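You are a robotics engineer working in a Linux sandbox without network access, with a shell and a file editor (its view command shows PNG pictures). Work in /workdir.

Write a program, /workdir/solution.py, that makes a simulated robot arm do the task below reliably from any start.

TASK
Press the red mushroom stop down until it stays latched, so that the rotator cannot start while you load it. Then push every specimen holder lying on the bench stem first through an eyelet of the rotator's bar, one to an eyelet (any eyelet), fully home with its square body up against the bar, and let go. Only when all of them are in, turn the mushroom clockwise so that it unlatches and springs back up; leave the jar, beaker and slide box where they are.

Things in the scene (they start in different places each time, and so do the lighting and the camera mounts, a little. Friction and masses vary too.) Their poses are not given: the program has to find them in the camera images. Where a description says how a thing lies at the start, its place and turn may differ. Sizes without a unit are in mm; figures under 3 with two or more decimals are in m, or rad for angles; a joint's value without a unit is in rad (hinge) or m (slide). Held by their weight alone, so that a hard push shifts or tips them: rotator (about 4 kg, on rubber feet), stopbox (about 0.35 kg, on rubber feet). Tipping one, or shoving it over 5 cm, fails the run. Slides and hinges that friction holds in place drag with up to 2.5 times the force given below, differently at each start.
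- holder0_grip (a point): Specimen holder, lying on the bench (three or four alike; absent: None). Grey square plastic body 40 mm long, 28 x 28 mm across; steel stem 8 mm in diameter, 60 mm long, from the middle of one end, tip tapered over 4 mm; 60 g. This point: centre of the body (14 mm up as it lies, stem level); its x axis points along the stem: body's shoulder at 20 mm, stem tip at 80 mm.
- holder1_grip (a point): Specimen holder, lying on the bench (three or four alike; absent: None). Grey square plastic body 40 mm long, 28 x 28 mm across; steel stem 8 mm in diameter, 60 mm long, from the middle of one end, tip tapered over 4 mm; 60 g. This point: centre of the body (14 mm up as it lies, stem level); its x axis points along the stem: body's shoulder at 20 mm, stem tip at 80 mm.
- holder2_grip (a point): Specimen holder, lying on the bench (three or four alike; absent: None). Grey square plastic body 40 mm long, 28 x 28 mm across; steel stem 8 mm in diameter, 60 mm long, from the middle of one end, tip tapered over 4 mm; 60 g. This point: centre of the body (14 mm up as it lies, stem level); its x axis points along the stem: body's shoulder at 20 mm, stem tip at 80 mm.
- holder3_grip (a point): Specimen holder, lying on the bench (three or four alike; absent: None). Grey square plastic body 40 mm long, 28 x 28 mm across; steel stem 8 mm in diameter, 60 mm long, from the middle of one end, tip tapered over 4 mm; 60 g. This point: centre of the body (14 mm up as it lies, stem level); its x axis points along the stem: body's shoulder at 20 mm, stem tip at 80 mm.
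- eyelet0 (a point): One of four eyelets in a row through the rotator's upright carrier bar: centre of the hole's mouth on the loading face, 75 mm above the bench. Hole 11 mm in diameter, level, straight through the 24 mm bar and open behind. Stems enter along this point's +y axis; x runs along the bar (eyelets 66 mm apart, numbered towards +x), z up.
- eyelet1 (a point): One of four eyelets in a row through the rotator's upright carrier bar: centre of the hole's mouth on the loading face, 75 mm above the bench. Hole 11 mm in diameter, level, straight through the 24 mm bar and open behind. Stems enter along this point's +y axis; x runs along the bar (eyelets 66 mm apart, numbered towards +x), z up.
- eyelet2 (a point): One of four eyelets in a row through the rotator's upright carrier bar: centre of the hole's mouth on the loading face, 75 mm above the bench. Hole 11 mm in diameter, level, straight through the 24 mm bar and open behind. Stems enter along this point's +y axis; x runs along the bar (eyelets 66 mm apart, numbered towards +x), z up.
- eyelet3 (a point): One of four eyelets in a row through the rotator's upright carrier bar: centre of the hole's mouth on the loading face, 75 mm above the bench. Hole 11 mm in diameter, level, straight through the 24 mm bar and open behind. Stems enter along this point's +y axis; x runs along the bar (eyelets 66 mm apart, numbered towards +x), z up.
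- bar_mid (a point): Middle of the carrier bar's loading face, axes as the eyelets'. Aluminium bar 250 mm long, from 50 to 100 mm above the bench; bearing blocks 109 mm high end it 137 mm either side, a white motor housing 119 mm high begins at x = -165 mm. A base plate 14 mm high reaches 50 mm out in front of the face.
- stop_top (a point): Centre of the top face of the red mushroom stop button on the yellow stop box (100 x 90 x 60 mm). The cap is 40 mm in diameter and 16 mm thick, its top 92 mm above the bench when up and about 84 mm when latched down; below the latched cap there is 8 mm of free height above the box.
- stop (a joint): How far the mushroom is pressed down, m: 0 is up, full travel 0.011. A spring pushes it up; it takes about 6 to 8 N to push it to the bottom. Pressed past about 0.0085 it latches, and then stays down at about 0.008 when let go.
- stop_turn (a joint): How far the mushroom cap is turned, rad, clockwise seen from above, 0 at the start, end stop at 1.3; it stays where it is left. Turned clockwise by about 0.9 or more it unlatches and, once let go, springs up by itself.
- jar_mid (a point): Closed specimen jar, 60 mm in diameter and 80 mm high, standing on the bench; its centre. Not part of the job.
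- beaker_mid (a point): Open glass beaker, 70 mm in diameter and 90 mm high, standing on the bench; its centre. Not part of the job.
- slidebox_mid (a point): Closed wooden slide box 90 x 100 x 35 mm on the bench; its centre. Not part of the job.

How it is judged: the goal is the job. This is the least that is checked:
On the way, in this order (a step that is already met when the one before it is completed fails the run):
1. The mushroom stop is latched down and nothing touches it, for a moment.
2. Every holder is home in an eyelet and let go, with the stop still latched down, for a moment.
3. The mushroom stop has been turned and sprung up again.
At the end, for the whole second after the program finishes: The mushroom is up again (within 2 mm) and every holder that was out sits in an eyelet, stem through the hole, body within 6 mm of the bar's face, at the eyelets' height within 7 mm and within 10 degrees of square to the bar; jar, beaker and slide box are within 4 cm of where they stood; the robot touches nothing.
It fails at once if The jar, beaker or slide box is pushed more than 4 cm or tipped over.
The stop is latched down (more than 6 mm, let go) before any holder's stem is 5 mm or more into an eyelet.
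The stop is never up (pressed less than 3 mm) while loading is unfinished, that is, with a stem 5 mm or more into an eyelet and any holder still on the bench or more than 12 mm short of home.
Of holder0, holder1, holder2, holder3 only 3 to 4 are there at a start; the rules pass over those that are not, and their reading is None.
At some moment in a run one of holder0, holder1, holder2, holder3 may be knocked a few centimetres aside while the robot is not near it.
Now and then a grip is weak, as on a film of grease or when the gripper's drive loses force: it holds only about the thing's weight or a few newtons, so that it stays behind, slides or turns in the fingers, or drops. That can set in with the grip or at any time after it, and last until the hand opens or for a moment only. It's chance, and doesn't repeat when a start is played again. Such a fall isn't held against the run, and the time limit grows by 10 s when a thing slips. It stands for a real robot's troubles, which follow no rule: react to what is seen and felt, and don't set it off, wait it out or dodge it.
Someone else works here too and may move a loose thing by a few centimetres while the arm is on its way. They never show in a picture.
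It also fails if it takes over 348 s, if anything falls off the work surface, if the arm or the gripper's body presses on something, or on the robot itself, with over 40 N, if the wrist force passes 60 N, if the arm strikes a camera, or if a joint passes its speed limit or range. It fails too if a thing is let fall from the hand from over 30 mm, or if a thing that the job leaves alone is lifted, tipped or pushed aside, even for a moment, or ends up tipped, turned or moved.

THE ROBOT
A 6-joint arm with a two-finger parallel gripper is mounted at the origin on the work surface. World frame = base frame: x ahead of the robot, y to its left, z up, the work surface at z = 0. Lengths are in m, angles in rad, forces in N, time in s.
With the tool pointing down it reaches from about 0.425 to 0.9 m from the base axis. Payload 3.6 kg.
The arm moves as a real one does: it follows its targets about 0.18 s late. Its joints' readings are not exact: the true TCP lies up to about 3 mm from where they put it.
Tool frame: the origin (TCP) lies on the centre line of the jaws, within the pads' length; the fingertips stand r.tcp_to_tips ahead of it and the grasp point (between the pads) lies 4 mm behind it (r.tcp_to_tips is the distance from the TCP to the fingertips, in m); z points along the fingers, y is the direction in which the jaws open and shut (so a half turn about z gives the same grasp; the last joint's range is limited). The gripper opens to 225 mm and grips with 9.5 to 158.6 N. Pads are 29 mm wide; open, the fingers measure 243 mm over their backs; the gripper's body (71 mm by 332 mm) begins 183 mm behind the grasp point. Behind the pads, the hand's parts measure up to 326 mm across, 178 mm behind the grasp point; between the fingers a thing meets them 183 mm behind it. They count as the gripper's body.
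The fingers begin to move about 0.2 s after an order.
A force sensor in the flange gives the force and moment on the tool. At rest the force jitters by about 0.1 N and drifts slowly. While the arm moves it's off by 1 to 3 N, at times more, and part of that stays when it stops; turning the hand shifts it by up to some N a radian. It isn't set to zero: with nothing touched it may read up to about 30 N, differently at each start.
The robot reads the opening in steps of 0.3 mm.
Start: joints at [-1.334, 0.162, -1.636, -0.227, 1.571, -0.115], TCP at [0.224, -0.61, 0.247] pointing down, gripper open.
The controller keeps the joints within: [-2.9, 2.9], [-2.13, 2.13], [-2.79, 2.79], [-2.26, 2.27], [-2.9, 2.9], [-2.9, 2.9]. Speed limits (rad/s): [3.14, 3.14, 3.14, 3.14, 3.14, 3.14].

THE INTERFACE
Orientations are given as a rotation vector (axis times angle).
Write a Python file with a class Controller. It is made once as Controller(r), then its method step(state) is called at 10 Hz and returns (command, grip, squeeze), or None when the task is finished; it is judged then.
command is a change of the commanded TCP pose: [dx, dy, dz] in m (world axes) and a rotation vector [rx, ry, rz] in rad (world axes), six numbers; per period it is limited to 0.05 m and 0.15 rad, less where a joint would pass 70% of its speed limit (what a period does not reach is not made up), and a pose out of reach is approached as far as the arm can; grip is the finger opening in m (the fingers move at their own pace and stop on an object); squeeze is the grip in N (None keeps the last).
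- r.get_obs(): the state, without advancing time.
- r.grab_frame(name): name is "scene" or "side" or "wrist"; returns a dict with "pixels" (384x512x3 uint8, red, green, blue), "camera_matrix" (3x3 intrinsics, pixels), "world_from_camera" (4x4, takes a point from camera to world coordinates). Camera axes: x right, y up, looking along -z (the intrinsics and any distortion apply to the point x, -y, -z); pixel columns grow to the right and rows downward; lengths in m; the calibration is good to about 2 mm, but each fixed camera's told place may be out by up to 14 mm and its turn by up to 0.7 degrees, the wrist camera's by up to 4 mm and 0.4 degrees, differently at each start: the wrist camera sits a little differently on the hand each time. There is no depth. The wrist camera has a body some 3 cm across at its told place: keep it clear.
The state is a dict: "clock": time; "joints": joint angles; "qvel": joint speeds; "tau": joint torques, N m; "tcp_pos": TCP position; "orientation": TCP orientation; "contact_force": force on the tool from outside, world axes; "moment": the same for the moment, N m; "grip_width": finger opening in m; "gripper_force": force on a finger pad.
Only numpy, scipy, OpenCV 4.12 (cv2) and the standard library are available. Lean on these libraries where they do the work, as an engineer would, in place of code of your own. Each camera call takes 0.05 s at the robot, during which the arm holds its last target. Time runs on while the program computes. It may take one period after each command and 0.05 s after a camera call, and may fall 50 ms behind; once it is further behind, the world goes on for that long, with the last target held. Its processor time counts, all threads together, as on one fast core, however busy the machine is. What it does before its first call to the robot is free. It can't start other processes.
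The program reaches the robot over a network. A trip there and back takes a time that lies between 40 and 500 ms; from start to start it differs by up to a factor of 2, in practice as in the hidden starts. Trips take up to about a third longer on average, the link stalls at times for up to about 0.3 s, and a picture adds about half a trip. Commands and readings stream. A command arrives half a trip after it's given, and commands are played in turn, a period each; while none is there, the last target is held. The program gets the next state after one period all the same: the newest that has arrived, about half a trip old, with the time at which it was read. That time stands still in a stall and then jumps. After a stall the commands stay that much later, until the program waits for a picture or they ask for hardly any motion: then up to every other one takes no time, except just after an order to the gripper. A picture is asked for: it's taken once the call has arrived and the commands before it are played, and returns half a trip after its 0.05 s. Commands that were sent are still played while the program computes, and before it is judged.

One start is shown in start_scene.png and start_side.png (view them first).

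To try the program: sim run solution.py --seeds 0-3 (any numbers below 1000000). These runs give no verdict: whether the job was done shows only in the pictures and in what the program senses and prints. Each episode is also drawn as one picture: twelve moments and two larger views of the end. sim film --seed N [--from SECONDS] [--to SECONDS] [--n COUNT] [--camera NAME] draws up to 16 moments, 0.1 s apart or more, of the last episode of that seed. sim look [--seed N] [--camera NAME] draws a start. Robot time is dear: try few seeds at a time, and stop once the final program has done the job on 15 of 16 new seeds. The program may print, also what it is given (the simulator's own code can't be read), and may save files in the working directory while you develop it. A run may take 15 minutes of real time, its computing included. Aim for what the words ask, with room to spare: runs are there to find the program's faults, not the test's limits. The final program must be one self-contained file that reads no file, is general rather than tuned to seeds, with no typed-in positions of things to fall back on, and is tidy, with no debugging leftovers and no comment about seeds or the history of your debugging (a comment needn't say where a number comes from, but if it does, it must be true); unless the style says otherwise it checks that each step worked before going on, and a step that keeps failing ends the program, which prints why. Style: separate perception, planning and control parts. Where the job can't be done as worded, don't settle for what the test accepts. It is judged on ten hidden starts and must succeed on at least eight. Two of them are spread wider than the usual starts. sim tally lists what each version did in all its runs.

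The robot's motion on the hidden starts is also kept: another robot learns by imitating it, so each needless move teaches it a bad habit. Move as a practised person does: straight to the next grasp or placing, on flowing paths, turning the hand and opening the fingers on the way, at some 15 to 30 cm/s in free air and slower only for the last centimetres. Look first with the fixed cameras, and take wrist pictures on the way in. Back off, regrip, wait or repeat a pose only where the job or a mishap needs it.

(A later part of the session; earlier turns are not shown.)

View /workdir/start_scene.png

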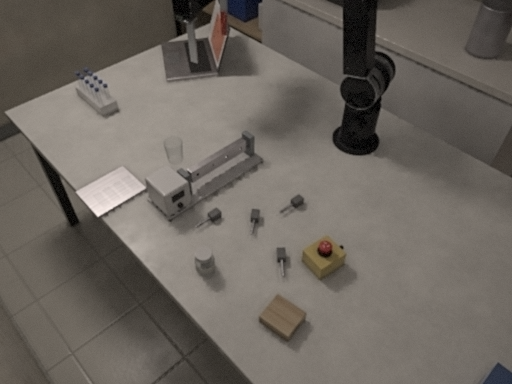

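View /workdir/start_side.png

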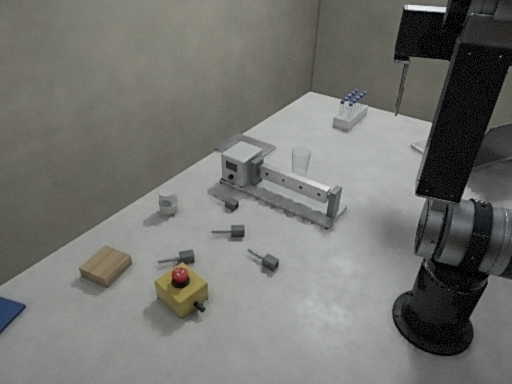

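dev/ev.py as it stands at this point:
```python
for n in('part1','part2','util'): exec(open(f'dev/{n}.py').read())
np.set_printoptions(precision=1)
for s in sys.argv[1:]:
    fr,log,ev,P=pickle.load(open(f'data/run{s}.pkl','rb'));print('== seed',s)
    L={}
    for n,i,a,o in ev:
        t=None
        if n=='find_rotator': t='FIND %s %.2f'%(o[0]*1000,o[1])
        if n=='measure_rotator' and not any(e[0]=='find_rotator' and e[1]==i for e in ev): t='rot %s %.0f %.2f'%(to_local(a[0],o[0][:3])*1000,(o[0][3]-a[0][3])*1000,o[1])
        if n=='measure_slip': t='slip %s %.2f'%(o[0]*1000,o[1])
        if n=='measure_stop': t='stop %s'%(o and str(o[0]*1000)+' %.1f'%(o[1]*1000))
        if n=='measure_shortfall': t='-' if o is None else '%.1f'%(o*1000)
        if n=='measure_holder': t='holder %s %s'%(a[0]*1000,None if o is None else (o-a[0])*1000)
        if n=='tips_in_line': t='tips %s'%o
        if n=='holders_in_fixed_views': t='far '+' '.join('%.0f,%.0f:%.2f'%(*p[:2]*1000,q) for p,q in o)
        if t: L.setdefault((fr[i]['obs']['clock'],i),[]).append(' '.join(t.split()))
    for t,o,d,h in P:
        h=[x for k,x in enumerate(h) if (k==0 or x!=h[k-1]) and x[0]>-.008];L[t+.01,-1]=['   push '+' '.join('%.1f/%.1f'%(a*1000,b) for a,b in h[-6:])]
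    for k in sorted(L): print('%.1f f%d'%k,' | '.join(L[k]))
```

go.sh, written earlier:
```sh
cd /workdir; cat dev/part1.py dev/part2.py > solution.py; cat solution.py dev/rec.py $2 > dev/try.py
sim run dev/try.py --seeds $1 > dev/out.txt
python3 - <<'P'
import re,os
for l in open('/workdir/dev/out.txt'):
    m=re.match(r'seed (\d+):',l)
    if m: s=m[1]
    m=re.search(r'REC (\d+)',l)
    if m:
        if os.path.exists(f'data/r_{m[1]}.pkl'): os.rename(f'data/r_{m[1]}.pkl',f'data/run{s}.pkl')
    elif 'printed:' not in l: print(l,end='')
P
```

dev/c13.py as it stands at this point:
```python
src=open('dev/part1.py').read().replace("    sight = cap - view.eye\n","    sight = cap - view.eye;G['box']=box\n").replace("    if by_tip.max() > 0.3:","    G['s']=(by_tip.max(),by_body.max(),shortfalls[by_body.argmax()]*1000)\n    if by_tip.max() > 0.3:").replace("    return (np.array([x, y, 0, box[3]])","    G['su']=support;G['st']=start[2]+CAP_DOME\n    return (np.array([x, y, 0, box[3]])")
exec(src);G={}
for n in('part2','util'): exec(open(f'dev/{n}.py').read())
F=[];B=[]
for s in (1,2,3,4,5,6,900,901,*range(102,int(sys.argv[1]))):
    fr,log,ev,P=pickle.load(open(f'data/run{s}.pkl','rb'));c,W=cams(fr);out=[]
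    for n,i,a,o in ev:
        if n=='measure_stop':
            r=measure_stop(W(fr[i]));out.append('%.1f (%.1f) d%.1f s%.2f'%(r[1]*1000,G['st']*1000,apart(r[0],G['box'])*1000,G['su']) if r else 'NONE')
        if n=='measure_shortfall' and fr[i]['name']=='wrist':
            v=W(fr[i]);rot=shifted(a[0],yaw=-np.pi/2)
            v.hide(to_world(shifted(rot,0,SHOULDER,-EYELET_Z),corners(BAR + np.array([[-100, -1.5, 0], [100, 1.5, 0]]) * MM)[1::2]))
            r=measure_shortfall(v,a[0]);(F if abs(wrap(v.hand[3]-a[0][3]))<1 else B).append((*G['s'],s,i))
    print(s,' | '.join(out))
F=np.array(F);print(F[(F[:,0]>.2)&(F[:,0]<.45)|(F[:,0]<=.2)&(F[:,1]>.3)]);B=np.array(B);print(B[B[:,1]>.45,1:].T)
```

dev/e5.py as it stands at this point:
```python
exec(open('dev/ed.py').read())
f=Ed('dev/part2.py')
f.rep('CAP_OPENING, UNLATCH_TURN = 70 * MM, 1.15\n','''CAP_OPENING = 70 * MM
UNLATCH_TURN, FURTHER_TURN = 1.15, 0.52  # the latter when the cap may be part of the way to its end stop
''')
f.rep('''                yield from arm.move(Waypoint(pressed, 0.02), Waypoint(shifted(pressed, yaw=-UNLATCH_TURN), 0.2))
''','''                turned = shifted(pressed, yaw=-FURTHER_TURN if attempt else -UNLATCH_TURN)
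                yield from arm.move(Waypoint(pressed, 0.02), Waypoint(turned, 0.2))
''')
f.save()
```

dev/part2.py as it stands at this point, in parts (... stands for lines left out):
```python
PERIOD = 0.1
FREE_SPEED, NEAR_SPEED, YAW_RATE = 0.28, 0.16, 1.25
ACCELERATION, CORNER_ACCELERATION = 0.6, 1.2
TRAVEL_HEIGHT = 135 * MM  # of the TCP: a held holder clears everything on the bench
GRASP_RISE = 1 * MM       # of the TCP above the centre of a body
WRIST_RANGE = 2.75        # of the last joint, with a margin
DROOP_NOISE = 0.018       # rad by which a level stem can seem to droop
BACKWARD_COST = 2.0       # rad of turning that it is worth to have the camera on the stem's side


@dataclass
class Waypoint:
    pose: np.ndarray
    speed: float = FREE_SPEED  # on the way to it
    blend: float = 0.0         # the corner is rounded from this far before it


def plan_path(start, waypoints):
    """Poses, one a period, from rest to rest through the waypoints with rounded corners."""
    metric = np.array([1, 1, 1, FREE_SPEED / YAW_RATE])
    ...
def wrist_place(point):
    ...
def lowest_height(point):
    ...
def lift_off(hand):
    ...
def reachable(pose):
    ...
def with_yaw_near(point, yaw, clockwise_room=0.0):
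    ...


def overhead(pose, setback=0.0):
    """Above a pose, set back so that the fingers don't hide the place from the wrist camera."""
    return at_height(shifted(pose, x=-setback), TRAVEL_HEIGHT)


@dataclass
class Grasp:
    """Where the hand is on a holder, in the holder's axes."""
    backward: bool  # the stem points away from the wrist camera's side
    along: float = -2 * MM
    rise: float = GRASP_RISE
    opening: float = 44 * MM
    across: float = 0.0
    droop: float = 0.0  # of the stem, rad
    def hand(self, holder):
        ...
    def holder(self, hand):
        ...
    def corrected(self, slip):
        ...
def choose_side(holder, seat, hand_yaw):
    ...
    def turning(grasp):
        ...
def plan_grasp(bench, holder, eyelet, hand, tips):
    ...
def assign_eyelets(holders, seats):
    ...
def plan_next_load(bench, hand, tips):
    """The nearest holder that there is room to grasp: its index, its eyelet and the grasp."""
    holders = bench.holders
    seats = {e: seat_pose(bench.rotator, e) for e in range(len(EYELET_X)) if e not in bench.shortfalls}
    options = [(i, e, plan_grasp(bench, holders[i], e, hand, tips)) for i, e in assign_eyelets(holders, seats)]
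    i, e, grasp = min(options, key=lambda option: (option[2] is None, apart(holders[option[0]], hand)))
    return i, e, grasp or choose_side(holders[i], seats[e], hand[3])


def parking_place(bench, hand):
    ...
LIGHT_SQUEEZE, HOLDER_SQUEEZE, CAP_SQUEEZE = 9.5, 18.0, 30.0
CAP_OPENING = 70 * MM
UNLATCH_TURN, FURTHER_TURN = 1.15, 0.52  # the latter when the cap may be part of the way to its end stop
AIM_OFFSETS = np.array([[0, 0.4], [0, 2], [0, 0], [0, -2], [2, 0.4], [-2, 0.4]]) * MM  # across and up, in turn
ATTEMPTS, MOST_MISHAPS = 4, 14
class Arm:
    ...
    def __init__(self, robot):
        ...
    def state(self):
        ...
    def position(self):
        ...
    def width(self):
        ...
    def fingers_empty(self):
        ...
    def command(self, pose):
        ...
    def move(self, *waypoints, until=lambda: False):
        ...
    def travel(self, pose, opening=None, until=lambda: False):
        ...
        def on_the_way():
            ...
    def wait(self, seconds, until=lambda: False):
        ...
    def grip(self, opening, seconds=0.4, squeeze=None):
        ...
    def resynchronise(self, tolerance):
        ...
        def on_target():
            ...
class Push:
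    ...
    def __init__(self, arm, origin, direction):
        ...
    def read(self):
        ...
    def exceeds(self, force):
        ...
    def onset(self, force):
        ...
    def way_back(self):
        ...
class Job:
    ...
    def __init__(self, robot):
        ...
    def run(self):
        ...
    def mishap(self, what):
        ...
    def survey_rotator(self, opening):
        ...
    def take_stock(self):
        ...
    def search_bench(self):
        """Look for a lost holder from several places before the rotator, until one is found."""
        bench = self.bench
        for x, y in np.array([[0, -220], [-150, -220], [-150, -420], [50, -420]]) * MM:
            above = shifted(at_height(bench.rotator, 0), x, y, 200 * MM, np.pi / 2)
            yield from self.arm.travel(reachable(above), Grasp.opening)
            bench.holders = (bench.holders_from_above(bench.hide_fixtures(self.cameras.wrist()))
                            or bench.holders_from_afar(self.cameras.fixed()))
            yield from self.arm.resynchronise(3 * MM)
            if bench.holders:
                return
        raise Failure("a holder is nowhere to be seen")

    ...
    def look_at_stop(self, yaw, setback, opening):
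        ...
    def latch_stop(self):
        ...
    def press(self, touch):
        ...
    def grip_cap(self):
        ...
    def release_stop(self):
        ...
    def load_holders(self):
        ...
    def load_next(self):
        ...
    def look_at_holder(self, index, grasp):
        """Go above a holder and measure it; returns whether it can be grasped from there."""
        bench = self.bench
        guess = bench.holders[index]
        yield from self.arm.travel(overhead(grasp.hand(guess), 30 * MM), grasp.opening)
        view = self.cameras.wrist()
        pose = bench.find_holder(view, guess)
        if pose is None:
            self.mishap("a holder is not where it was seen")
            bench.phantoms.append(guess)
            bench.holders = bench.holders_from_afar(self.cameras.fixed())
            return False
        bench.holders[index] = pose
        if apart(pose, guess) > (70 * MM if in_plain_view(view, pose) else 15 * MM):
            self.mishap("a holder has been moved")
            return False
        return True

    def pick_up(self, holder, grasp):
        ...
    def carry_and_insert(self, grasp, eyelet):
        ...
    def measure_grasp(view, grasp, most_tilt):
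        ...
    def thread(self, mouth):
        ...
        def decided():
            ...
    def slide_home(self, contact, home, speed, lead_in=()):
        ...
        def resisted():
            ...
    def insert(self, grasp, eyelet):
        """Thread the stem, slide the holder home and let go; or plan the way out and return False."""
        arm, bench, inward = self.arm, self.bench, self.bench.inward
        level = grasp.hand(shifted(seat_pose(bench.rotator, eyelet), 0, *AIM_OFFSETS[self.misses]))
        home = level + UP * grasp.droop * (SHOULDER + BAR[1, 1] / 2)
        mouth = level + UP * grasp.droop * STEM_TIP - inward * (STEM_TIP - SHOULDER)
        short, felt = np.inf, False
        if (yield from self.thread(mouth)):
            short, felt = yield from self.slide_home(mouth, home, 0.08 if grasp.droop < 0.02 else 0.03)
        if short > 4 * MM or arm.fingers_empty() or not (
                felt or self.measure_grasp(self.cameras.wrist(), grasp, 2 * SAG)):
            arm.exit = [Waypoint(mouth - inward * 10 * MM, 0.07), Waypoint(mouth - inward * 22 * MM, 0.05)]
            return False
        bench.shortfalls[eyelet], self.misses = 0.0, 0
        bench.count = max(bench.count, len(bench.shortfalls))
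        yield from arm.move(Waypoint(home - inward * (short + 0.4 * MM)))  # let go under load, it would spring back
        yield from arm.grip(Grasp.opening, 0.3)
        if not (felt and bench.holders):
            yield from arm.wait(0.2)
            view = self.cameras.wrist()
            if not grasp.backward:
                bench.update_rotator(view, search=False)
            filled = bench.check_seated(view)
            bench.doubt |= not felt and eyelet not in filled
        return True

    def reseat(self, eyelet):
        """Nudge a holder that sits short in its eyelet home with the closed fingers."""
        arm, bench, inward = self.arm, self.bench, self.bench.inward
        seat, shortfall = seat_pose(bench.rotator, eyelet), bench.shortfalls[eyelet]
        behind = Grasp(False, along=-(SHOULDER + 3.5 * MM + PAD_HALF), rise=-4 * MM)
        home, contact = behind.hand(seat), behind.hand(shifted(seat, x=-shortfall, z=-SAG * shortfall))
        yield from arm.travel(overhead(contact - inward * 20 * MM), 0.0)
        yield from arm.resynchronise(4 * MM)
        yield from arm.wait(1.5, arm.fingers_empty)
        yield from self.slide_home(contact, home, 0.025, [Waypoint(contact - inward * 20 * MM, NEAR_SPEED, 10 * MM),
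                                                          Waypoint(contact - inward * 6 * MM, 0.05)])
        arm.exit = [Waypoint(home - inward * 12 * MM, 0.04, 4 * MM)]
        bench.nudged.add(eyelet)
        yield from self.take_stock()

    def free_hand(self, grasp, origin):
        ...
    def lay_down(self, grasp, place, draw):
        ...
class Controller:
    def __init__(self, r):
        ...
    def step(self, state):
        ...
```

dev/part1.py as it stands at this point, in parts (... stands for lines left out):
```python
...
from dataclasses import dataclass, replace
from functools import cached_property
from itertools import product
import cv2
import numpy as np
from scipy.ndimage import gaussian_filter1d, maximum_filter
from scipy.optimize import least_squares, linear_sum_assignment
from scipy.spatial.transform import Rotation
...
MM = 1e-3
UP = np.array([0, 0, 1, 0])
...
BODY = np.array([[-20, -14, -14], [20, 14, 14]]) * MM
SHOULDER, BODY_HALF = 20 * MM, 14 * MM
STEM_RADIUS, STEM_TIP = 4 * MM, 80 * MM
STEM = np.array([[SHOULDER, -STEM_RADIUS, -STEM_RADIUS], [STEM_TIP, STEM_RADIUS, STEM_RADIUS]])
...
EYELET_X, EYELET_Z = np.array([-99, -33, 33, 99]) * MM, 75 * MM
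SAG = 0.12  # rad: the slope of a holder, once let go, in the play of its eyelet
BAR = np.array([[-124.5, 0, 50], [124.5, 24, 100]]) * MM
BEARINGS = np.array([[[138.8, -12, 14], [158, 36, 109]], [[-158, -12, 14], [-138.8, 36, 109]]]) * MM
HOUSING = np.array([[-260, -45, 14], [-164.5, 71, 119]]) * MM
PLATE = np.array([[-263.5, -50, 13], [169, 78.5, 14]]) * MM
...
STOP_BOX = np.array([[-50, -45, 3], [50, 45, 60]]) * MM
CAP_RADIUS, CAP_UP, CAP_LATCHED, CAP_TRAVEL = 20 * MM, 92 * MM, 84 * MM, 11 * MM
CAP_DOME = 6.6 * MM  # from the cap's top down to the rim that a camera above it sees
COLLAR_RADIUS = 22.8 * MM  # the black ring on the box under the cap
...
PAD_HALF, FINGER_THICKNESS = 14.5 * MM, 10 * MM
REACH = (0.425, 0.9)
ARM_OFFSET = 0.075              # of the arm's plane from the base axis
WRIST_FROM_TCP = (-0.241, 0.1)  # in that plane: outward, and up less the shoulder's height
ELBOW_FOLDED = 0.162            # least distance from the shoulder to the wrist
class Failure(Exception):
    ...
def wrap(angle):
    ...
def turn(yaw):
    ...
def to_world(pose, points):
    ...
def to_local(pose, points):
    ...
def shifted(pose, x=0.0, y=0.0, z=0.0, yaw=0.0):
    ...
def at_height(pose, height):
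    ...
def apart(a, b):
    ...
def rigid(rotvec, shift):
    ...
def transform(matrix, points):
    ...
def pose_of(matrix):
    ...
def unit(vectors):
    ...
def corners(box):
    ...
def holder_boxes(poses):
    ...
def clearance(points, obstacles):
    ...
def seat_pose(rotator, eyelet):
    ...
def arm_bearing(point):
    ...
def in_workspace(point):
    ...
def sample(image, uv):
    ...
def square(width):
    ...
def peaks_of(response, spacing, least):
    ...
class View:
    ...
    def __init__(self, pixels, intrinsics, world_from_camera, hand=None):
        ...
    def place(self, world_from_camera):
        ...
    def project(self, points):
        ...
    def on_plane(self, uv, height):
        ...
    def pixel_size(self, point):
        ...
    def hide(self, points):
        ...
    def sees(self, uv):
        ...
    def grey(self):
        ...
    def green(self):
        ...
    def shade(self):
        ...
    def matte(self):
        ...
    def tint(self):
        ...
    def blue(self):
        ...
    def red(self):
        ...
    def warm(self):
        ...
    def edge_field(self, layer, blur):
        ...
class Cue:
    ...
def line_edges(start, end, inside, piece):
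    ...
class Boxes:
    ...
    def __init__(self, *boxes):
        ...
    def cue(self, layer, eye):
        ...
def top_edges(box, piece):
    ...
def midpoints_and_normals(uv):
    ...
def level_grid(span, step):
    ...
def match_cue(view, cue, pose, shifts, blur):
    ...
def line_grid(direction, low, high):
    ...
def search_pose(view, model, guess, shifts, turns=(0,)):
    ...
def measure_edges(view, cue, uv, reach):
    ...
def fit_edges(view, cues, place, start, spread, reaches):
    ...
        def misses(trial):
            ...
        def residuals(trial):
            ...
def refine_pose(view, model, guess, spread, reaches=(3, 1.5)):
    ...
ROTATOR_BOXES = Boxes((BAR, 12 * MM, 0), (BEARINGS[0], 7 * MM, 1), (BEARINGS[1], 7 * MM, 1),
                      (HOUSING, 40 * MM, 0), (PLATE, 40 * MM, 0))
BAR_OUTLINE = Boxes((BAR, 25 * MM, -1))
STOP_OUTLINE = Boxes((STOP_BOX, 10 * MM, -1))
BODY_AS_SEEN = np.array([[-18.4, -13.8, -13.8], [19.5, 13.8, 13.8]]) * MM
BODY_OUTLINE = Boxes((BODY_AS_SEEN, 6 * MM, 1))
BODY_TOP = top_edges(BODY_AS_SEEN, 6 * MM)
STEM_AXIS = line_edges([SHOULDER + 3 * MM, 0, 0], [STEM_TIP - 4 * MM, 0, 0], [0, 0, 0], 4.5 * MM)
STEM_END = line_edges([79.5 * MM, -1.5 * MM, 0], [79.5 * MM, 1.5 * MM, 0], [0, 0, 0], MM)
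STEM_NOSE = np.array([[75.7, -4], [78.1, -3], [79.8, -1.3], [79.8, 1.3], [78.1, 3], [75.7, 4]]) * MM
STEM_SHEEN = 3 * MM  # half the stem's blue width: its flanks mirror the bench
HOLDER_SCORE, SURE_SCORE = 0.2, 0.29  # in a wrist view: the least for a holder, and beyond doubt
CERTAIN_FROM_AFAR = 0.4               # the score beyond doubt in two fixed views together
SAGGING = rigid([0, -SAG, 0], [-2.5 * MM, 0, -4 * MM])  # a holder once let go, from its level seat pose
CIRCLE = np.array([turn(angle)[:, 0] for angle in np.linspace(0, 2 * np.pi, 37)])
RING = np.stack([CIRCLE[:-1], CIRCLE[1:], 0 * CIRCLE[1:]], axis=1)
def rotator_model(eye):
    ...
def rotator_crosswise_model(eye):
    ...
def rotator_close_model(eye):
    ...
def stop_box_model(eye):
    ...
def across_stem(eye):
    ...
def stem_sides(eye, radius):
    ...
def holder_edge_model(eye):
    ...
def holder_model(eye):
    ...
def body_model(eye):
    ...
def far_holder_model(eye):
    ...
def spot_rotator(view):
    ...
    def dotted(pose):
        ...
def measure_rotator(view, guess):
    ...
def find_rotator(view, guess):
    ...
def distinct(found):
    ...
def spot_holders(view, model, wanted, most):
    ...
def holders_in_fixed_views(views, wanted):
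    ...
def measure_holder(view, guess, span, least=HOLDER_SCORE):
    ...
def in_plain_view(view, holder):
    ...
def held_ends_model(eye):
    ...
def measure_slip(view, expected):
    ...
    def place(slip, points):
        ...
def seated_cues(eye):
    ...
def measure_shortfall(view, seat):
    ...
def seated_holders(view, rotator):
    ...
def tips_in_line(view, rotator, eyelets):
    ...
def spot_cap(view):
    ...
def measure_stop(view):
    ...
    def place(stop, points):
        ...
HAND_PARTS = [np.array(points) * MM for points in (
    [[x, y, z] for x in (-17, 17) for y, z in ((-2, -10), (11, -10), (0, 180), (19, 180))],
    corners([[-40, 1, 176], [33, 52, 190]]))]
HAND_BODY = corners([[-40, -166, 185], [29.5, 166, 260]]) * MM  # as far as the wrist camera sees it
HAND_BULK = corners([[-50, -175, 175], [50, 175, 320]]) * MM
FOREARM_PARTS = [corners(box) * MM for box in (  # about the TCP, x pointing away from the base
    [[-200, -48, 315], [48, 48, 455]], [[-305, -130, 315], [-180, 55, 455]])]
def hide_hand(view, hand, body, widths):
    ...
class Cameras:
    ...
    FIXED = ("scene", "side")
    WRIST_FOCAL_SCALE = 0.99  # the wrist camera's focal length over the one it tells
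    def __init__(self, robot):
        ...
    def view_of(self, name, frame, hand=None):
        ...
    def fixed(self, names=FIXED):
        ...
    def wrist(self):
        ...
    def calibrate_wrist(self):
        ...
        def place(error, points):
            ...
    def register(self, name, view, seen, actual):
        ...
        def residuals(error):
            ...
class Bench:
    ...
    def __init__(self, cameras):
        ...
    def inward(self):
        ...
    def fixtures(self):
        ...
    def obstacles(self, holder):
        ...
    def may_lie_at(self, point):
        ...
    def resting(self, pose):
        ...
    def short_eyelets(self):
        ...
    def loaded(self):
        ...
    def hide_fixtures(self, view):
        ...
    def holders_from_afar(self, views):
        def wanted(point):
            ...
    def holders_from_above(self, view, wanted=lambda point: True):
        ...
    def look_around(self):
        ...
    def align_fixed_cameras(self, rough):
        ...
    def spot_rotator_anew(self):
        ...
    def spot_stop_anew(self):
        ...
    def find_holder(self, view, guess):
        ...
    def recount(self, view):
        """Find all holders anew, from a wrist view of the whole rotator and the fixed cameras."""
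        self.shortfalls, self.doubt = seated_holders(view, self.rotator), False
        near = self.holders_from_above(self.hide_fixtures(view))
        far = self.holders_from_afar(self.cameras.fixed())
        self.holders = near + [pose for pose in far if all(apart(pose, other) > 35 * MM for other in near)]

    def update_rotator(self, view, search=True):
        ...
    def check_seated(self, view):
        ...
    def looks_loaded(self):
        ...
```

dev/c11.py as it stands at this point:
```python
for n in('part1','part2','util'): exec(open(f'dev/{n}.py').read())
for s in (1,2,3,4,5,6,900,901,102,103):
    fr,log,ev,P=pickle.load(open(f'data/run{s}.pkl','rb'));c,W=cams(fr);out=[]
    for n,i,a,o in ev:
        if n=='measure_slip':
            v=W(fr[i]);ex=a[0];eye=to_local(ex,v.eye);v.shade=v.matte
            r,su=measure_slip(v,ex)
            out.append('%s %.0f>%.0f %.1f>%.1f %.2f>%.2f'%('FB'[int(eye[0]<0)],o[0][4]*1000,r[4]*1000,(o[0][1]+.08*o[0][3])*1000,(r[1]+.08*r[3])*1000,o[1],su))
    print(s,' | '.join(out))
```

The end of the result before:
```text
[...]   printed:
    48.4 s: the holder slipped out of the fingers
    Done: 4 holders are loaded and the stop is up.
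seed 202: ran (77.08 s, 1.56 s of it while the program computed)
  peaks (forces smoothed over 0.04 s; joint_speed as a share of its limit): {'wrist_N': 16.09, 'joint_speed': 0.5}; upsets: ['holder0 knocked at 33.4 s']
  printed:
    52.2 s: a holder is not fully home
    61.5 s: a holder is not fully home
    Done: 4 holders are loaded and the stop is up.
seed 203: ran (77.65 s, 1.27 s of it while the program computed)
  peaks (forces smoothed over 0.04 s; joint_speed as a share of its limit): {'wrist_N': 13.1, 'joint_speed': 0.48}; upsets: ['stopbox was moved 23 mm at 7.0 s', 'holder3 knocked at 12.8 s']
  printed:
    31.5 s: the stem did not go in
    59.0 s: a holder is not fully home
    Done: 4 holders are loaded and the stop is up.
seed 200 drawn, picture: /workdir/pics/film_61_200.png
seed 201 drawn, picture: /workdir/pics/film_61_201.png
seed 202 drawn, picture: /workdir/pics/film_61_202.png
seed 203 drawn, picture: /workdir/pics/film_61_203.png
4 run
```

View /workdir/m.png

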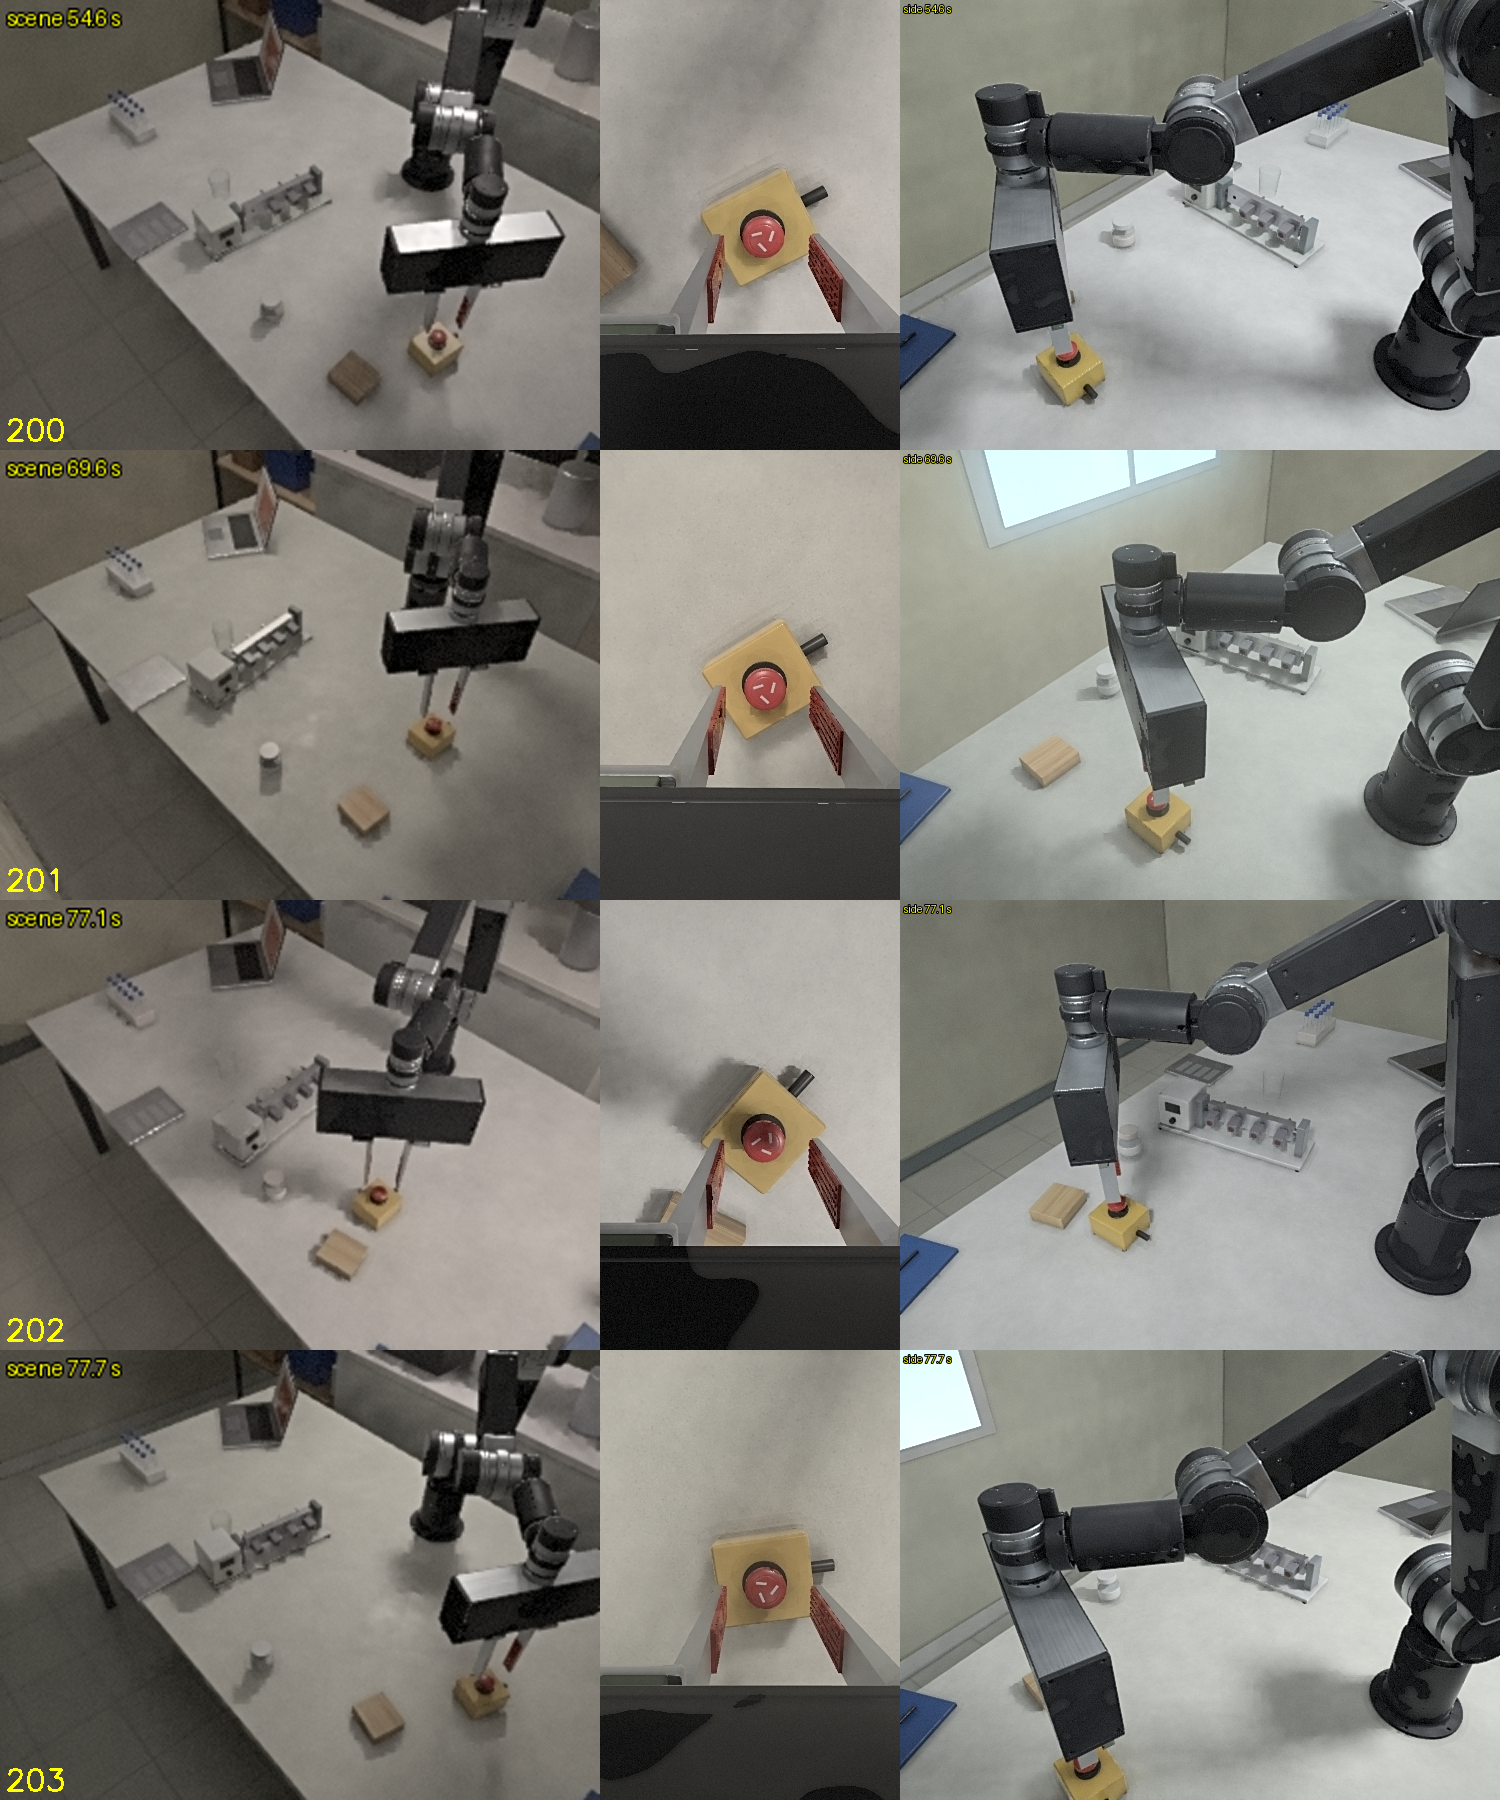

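```bash
cd /workdir && bash dev/go.sh 202,203; python3 dev/ev.py 202 203 | cut -c1-200; python3 - <<'E'
import pickle
fr=pickle.load(open('data/run203.pkl','rb'))[0]
print([f['world_from_camera'][:3,3].round(2) for f in fr[:2]])
E
```

```text
seed 202: ran (76.75 s, 1.19 s of it while the program computed)
  peaks (forces smoothed over 0.04 s; joint_speed as a share of its limit): {'wrist_N': 12.67, 'joint_speed': 0.5}; upsets: ['holder0 knocked at 33.4 s']
    51.9 s: a holder is not fully home
    61.3 s: a holder is not fully home
    Done: 4 holders are loaded and the stop is up.
seed 203: ran (75.33 s, 1.18 s of it while the program computed)
  peaks (forces smoothed over 0.04 s; joint_speed as a share of its limit): {'wrist_N': 13.26, 'joint_speed': 0.48}; upsets: ['stopbox was moved 23 mm at 7.1 s', 'holder3 knocked at 12.8 s']
    56.7 s: a holder is not fully home
    Done: 4 holders are loaded and the stop is up.
seed 202 drawn, picture: /workdir/pics/film_63_202.png
seed 203 drawn, picture: /workdir/pics/film_63_203.png
2 run
== seed 202
1.3 f2 far 603,76:0.72 499,47:0.70 677,114:0.69 521,173:0.65
4.8 f3 FIND [ 494.2 -136.9 -2.4 -3022.9] 0.71
7.4 f4 stop [579. 295. 0. 32.4] 88.4
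7.4 f-1    push 11.4/4.9 12.0/5.3 12.8/8.4 12.6/4.3 10.6/3.8 7.4/-0.5
12.6 f5 holder [ 517.5 181.1 12.7 -3231.6] [ -3.1 -10.1 -0. 34.7]
17.3 f6 slip [ 0.5 -0.3 -0.2 -5.2 -21.1] 0.88
17.3 f-1    push -6.6/0.0 -5.3/0.0 -3.8/0.2 -0.7/-0.7 0.5/-0.2 1.8/0.9
19.1 f-1    push 34.2/-0.9 41.3/-1.2 47.0/-1.8 53.9/-1.3 57.1/-1.3 57.8/9.9
23.5 f7 holder [ 496.2 55.3 12.7 -2984.5] [-3.7 -9.5 -0. 21.3]
27.9 f8 slip [ 0.5 -0.2 -0.2 0.1 -25.4] 0.89
27.9 f-1    push -5.7/0.0 -3.8/0.6 -1.9/0.7 -0.7/0.4 1.3/0.7 2.4/0.5
29.7 f-1    push 48.2/-0.6 54.7/-1.2 56.6/-0.6 58.9/-0.8 59.9/-1.1 60.1/7.1
33.8 f9 holder [ 600.1 84.1 12.7 -1600.8] [ -4. -11.1 -0. -4. ]
37.5 f10 slip [ -0.6 -0.1 -0.2 0.1 -21.2] 0.89
37.5 f-1    push -7.1/0.0 -3.4/1.1 -2.1/1.1 -0.5/1.5 0.6/0.6 2.0/0.5
39.3 f-1    push 50.6/0.6 55.2/1.0 57.9/1.1 59.3/1.0 60.3/1.6 60.8/5.5
43.4 f11 holder [ 673.4 122.1 12.7 -1915. ] [ 3.8 -11.6 -0. 150.7]
47.2 f12 slip [ -0.3 -0.8 -0.3 -7.8 -31.1] 0.89
47.2 f-1    push -6.2/0.0 -4.2/0.0 -2.0/0.5 0.0/1.3 1.2/1.1
48.9 f-1    push 58.9/-0.3 60.0/-0.2 60.6/-0.2 60.9/-0.1 61.0/1.8 61.1/4.0
51.9 f13 5.0 | -0.5 | 23.0 | 4.5
55.9 f-1    push 1.4/0.3 3.4/0.3 4.6/1.0 5.1/1.4 5.3/3.2 5.5/5.7
60.1 f14 FIND [ 494.3 -138.5 -2.8 -3020.7] 0.78 | 0.5 | 0.5 | 23.0 | -0.5
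61.1 f16 far
62.3 f-1    push 15.7/1.0 17.9/0.4 19.4/1.0 21.1/0.6 22.2/2.7 22.6/8.8
66.7 f17 FIND [ 494.5 -138.3 -2. -3019.8] 0.78 | 0.0 | 0.5 | 0.5 | 0.0
67.9 f19 far
70.3 f20 stop [575.4 292.8 0. 35.6] 85.6
71.9 f21 tips True
75.3 f22 stop [576.1 292.5 0. 35.5] 90.9
== seed 203
1.0 f2 far 419,77:0.90 645,113:0.83 549,79:0.83 697,19:0.80
4.3 f3 FIND [ 485. -255. -1.4 3052. ] 0.86
8.0 f4 stop [ 451.9 510.6 0. 2837.3] 90.1
8.0 f-1    push 11.6/4.8 11.6/4.7 12.9/8.5 12.6/4.1 10.5/3.8 8.4/-0.8
14.4 f5 holder [416.4 98.2 12.5 441.2] [ -5.6 -15.3 -0. 36.3]
19.4 f6 slip [ 1.2 0.3 0.5 -0.1 47.8] 0.86 | rot [-0.1 -0.5 -0.1] -2 0.72 | - | - | - | -
19.5 f-1    push -7.2/0.0 -4.5/0.0 -2.6/0.0 -0.8/0.1 0.5/0.2 2.2/0.1
21.1 f-1    push 50.0/1.0 53.8/1.3 56.4/1.0 57.9/1.4 59.4/1.7 60.0/6.8
26.8 f7 holder [ 546.4 100.2 12.5 -1855. ] [ -5.2 -12.7 -0. -7.4]
30.8 f8 slip [ 1.5 0. 0.2 -8.5 -8.1] 0.80 | rot [-0.2 1.8 -0.3] 4 0.70 | - | - | - | -0.5
30.8 f-1    push -5.7/0.0 -3.6/0.4 -2.2/-0.5 -0.5/0.4 0.6/0.4 2.7/-0.6
32.6 f-1    push 33.7/0.6 41.5/0.3 51.8/0.3 55.3/0.1 58.1/1.6 59.3/6.5
37.4 f9 holder [ 694.2 39.9 12.5 -2924.5] None | holder [ 644.7 24.7 12.5 -2924.5] [-1.3 -0.5 -0. 5.7] | holder [ 620.8 -222.6 26.5 97.1] None
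41.8 f10 slip [ -0.1 -0.8 -0. -4. -56.1] 0.76
41.8 f-1    push -7.6/0.0 -5.5/0.0 -2.9/-0.2 -1.2/0.6 0.1/0.7 1.7/0.3
43.5 f-1    push 55.0/-0.7 56.8/-0.1 57.7/-0.0 58.8/0.1 59.6/3.0 59.7/8.1
48.1 f11 holder [ 641.9 134.6 12.5 -2169.1] [ -9. -11.9 -0. -1.6]
52.3 f12 slip [ 0.6 -0.9 -0. -1.9 -15.3] 0.62
52.3 f-1    push -7.5/0.0 -6.5/0.0 -1.7/0.0 -0.3/-0.1 0.8/-0.3 2.3/-0.5
54.1 f-1    push 43.3/1.0 50.1/-0.1 54.9/-1.0 57.1/0.4 58.8/2.0 58.8/6.0
56.7 f13 1.0 | 8.5 | - | 1.0
60.5 f-1    push 0.4/0.4 3.9/0.2 6.3/0.1 7.1/0.3 8.3/0.1 9.1/5.2
64.2 f14 FIND [ 485.2 -256.3 -0.7 3055.5] 0.81 | -0.5 | -1.0 | -0.5 | -1.0
65.3 f16 far
68.8 f17 stop [ 448.8 507.8 0. 2846.8] 84.0
70.5 f18 tips True
73.9 f19 stop [ 449.5 507.5 0. 2836.3] 91.7
[array([1.26, 0.74, 1.19]), array([0.02, 0.76, 0.78])]
```

```bash
cd /workdir && cat > dev/e10.py <<'E'
exec(open('dev/ed.py').read())
e=Ed('dev/part1.py');f=Ed('dev/part2.py')
f.span('BACKWARD_COST = ','\n\n\n@dataclass',"BACKWARD_COST = 3.2       # rad of turning that it is worth to have the camera on the stem's side")
f.span('    """The nearest holder that there','    holders = bench.holders','''    """The nearest holder that there is room to grasp: its index, its eyelet and the grasp.

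    A forward grasp is kept for last, since the wrist camera then sees how all the holders sit.
    """
''')
f.rep('''    i, e, grasp = min(options, key=lambda option: (option[2] is None, apart(holders[option[0]], hand)))
''','''    forward = [i for i, _, grasp in options if grasp and not grasp.backward]
    i, e, grasp = min(options, key=lambda option: (option[2] is None, forward == [option[0]],
                                                   apart(holders[option[0]], hand)))
''')
f.span('''        if not (felt and bench.holders):''','''    def reseat''','''        if not (felt and bench.holders):
            yield from self.inspect_load(grasp, eyelet)
        return True

    def inspect_load(self, grasp, eyelet):
        """Having let go of a holder, see that it and the others are home."""
        if grasp.backward:
            yield from self.take_stock()
            return
        yield from self.arm.wait(0.2)
        view = self.cameras.wrist()
        self.bench.update_rotator(view, search=False)
        if eyelet not in self.bench.check_seated(view):
            self.bench.doubt = True

''')
f.rep('''                            or bench.holders_from_afar''','''                             or bench.holders_from_afar''')
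e.rep('''seated_holders(view, self.rotator), False
''','''seated_holders(view, self.rotator), False
        if len(self.shortfalls) == len(EYELET_X):
            self.holders = []
            return
''')
e.save();f.save()
E
python3 dev/e10.py; cat > dev/c11.py <<'E'
for n in('part1','part2','util'): exec(open(f'dev/{n}.py').read())
old=held_ends_model;R=[]
def new(eye):
    body = BODY_OUTLINE.cue("shade", eye)
    ends = body.edges[(body.edges[:, 0, 1] != body.edges[:, 1, 1]) & (body.polarity != 0)]
    nose = STEM_NOSE[:, :1] * [1, 0, 0] + STEM_NOSE[:, 1:] * across_stem(eye)[0]
    return [Cue("shade", ends * [1, 0.8, 1], 1),Cue("matte", np.stack([nose[:-1], nose[1:], 0 * nose[1:]], axis=1), 1)]
for s in (1,2,3,4,5,6,900,901,102,103,104,105,106,107,203):
    fr,log,ev,P=pickle.load(open(f'data/run{s}.pkl','rb'));c,W=cams(fr);out=[]
    for n,i,a,o in ev:
        if n=='measure_slip':
            v=W(fr[i]);ex=a[0];eye=to_local(ex,v.eye)
            if eye[0]<0: continue
            held_ends_model=new;r,su=measure_slip(v,ex);R.append((o[0][4],r[4]))
            out.append('%.0f>%.0f (%.2f)'%(o[0][4]*1000,r[4]*1000,su))
    print(s,' | '.join(out))
R=np.array(R);R=R[abs(R[:,0])<.06]*1000;print(R.mean(0),R.std(0))
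E
python3 dev/c11.py
```

```text
1 137>159 (0.92) | 3>-1 (0.98) | 4>-9 (0.98)
2 -1>-18 (1.00) | 41>37 (1.00) | 0>-8 (1.00) | -13>-32 (1.00)
3 22>19 (1.00) | -2>-11 (1.00)
4 -9>-7 (0.97) | 6>1 (0.80)
5 13>4 (1.00) | -5>-11 (1.00) | 193>192 (1.00) | 0>-4 (0.92)
6 5>3 (0.99) | -2>2 (0.88) | 1>-2 (1.00) | -20>-12 (0.99)
900 21>-8 (1.00) | -5>-9 (0.96) | -9>-17 (1.00) | -14>-20 (1.00)
901 33>26 (0.95) | 38>39 (0.85) | 36>33 (0.86)
102 -27>-28 (0.91) | -20>-13 (0.88)
103 71>66 (0.96) | -2>-11 (0.96) | 8>12 (0.96)
104 -26>-21 (0.96) | 11>23 (0.36) | -171>-89 (0.94) | -38>-33 (0.96) | -20>-20 (0.91) | 17>16 (0.97)
105 
106 -8>-11 (0.96) | -14>-22 (0.96)
107 20>17 (0.92)
203 48>45 (0.87) | -8>-11 (0.83)
[ 2.21 -1.62] [19.63 19.68]
```

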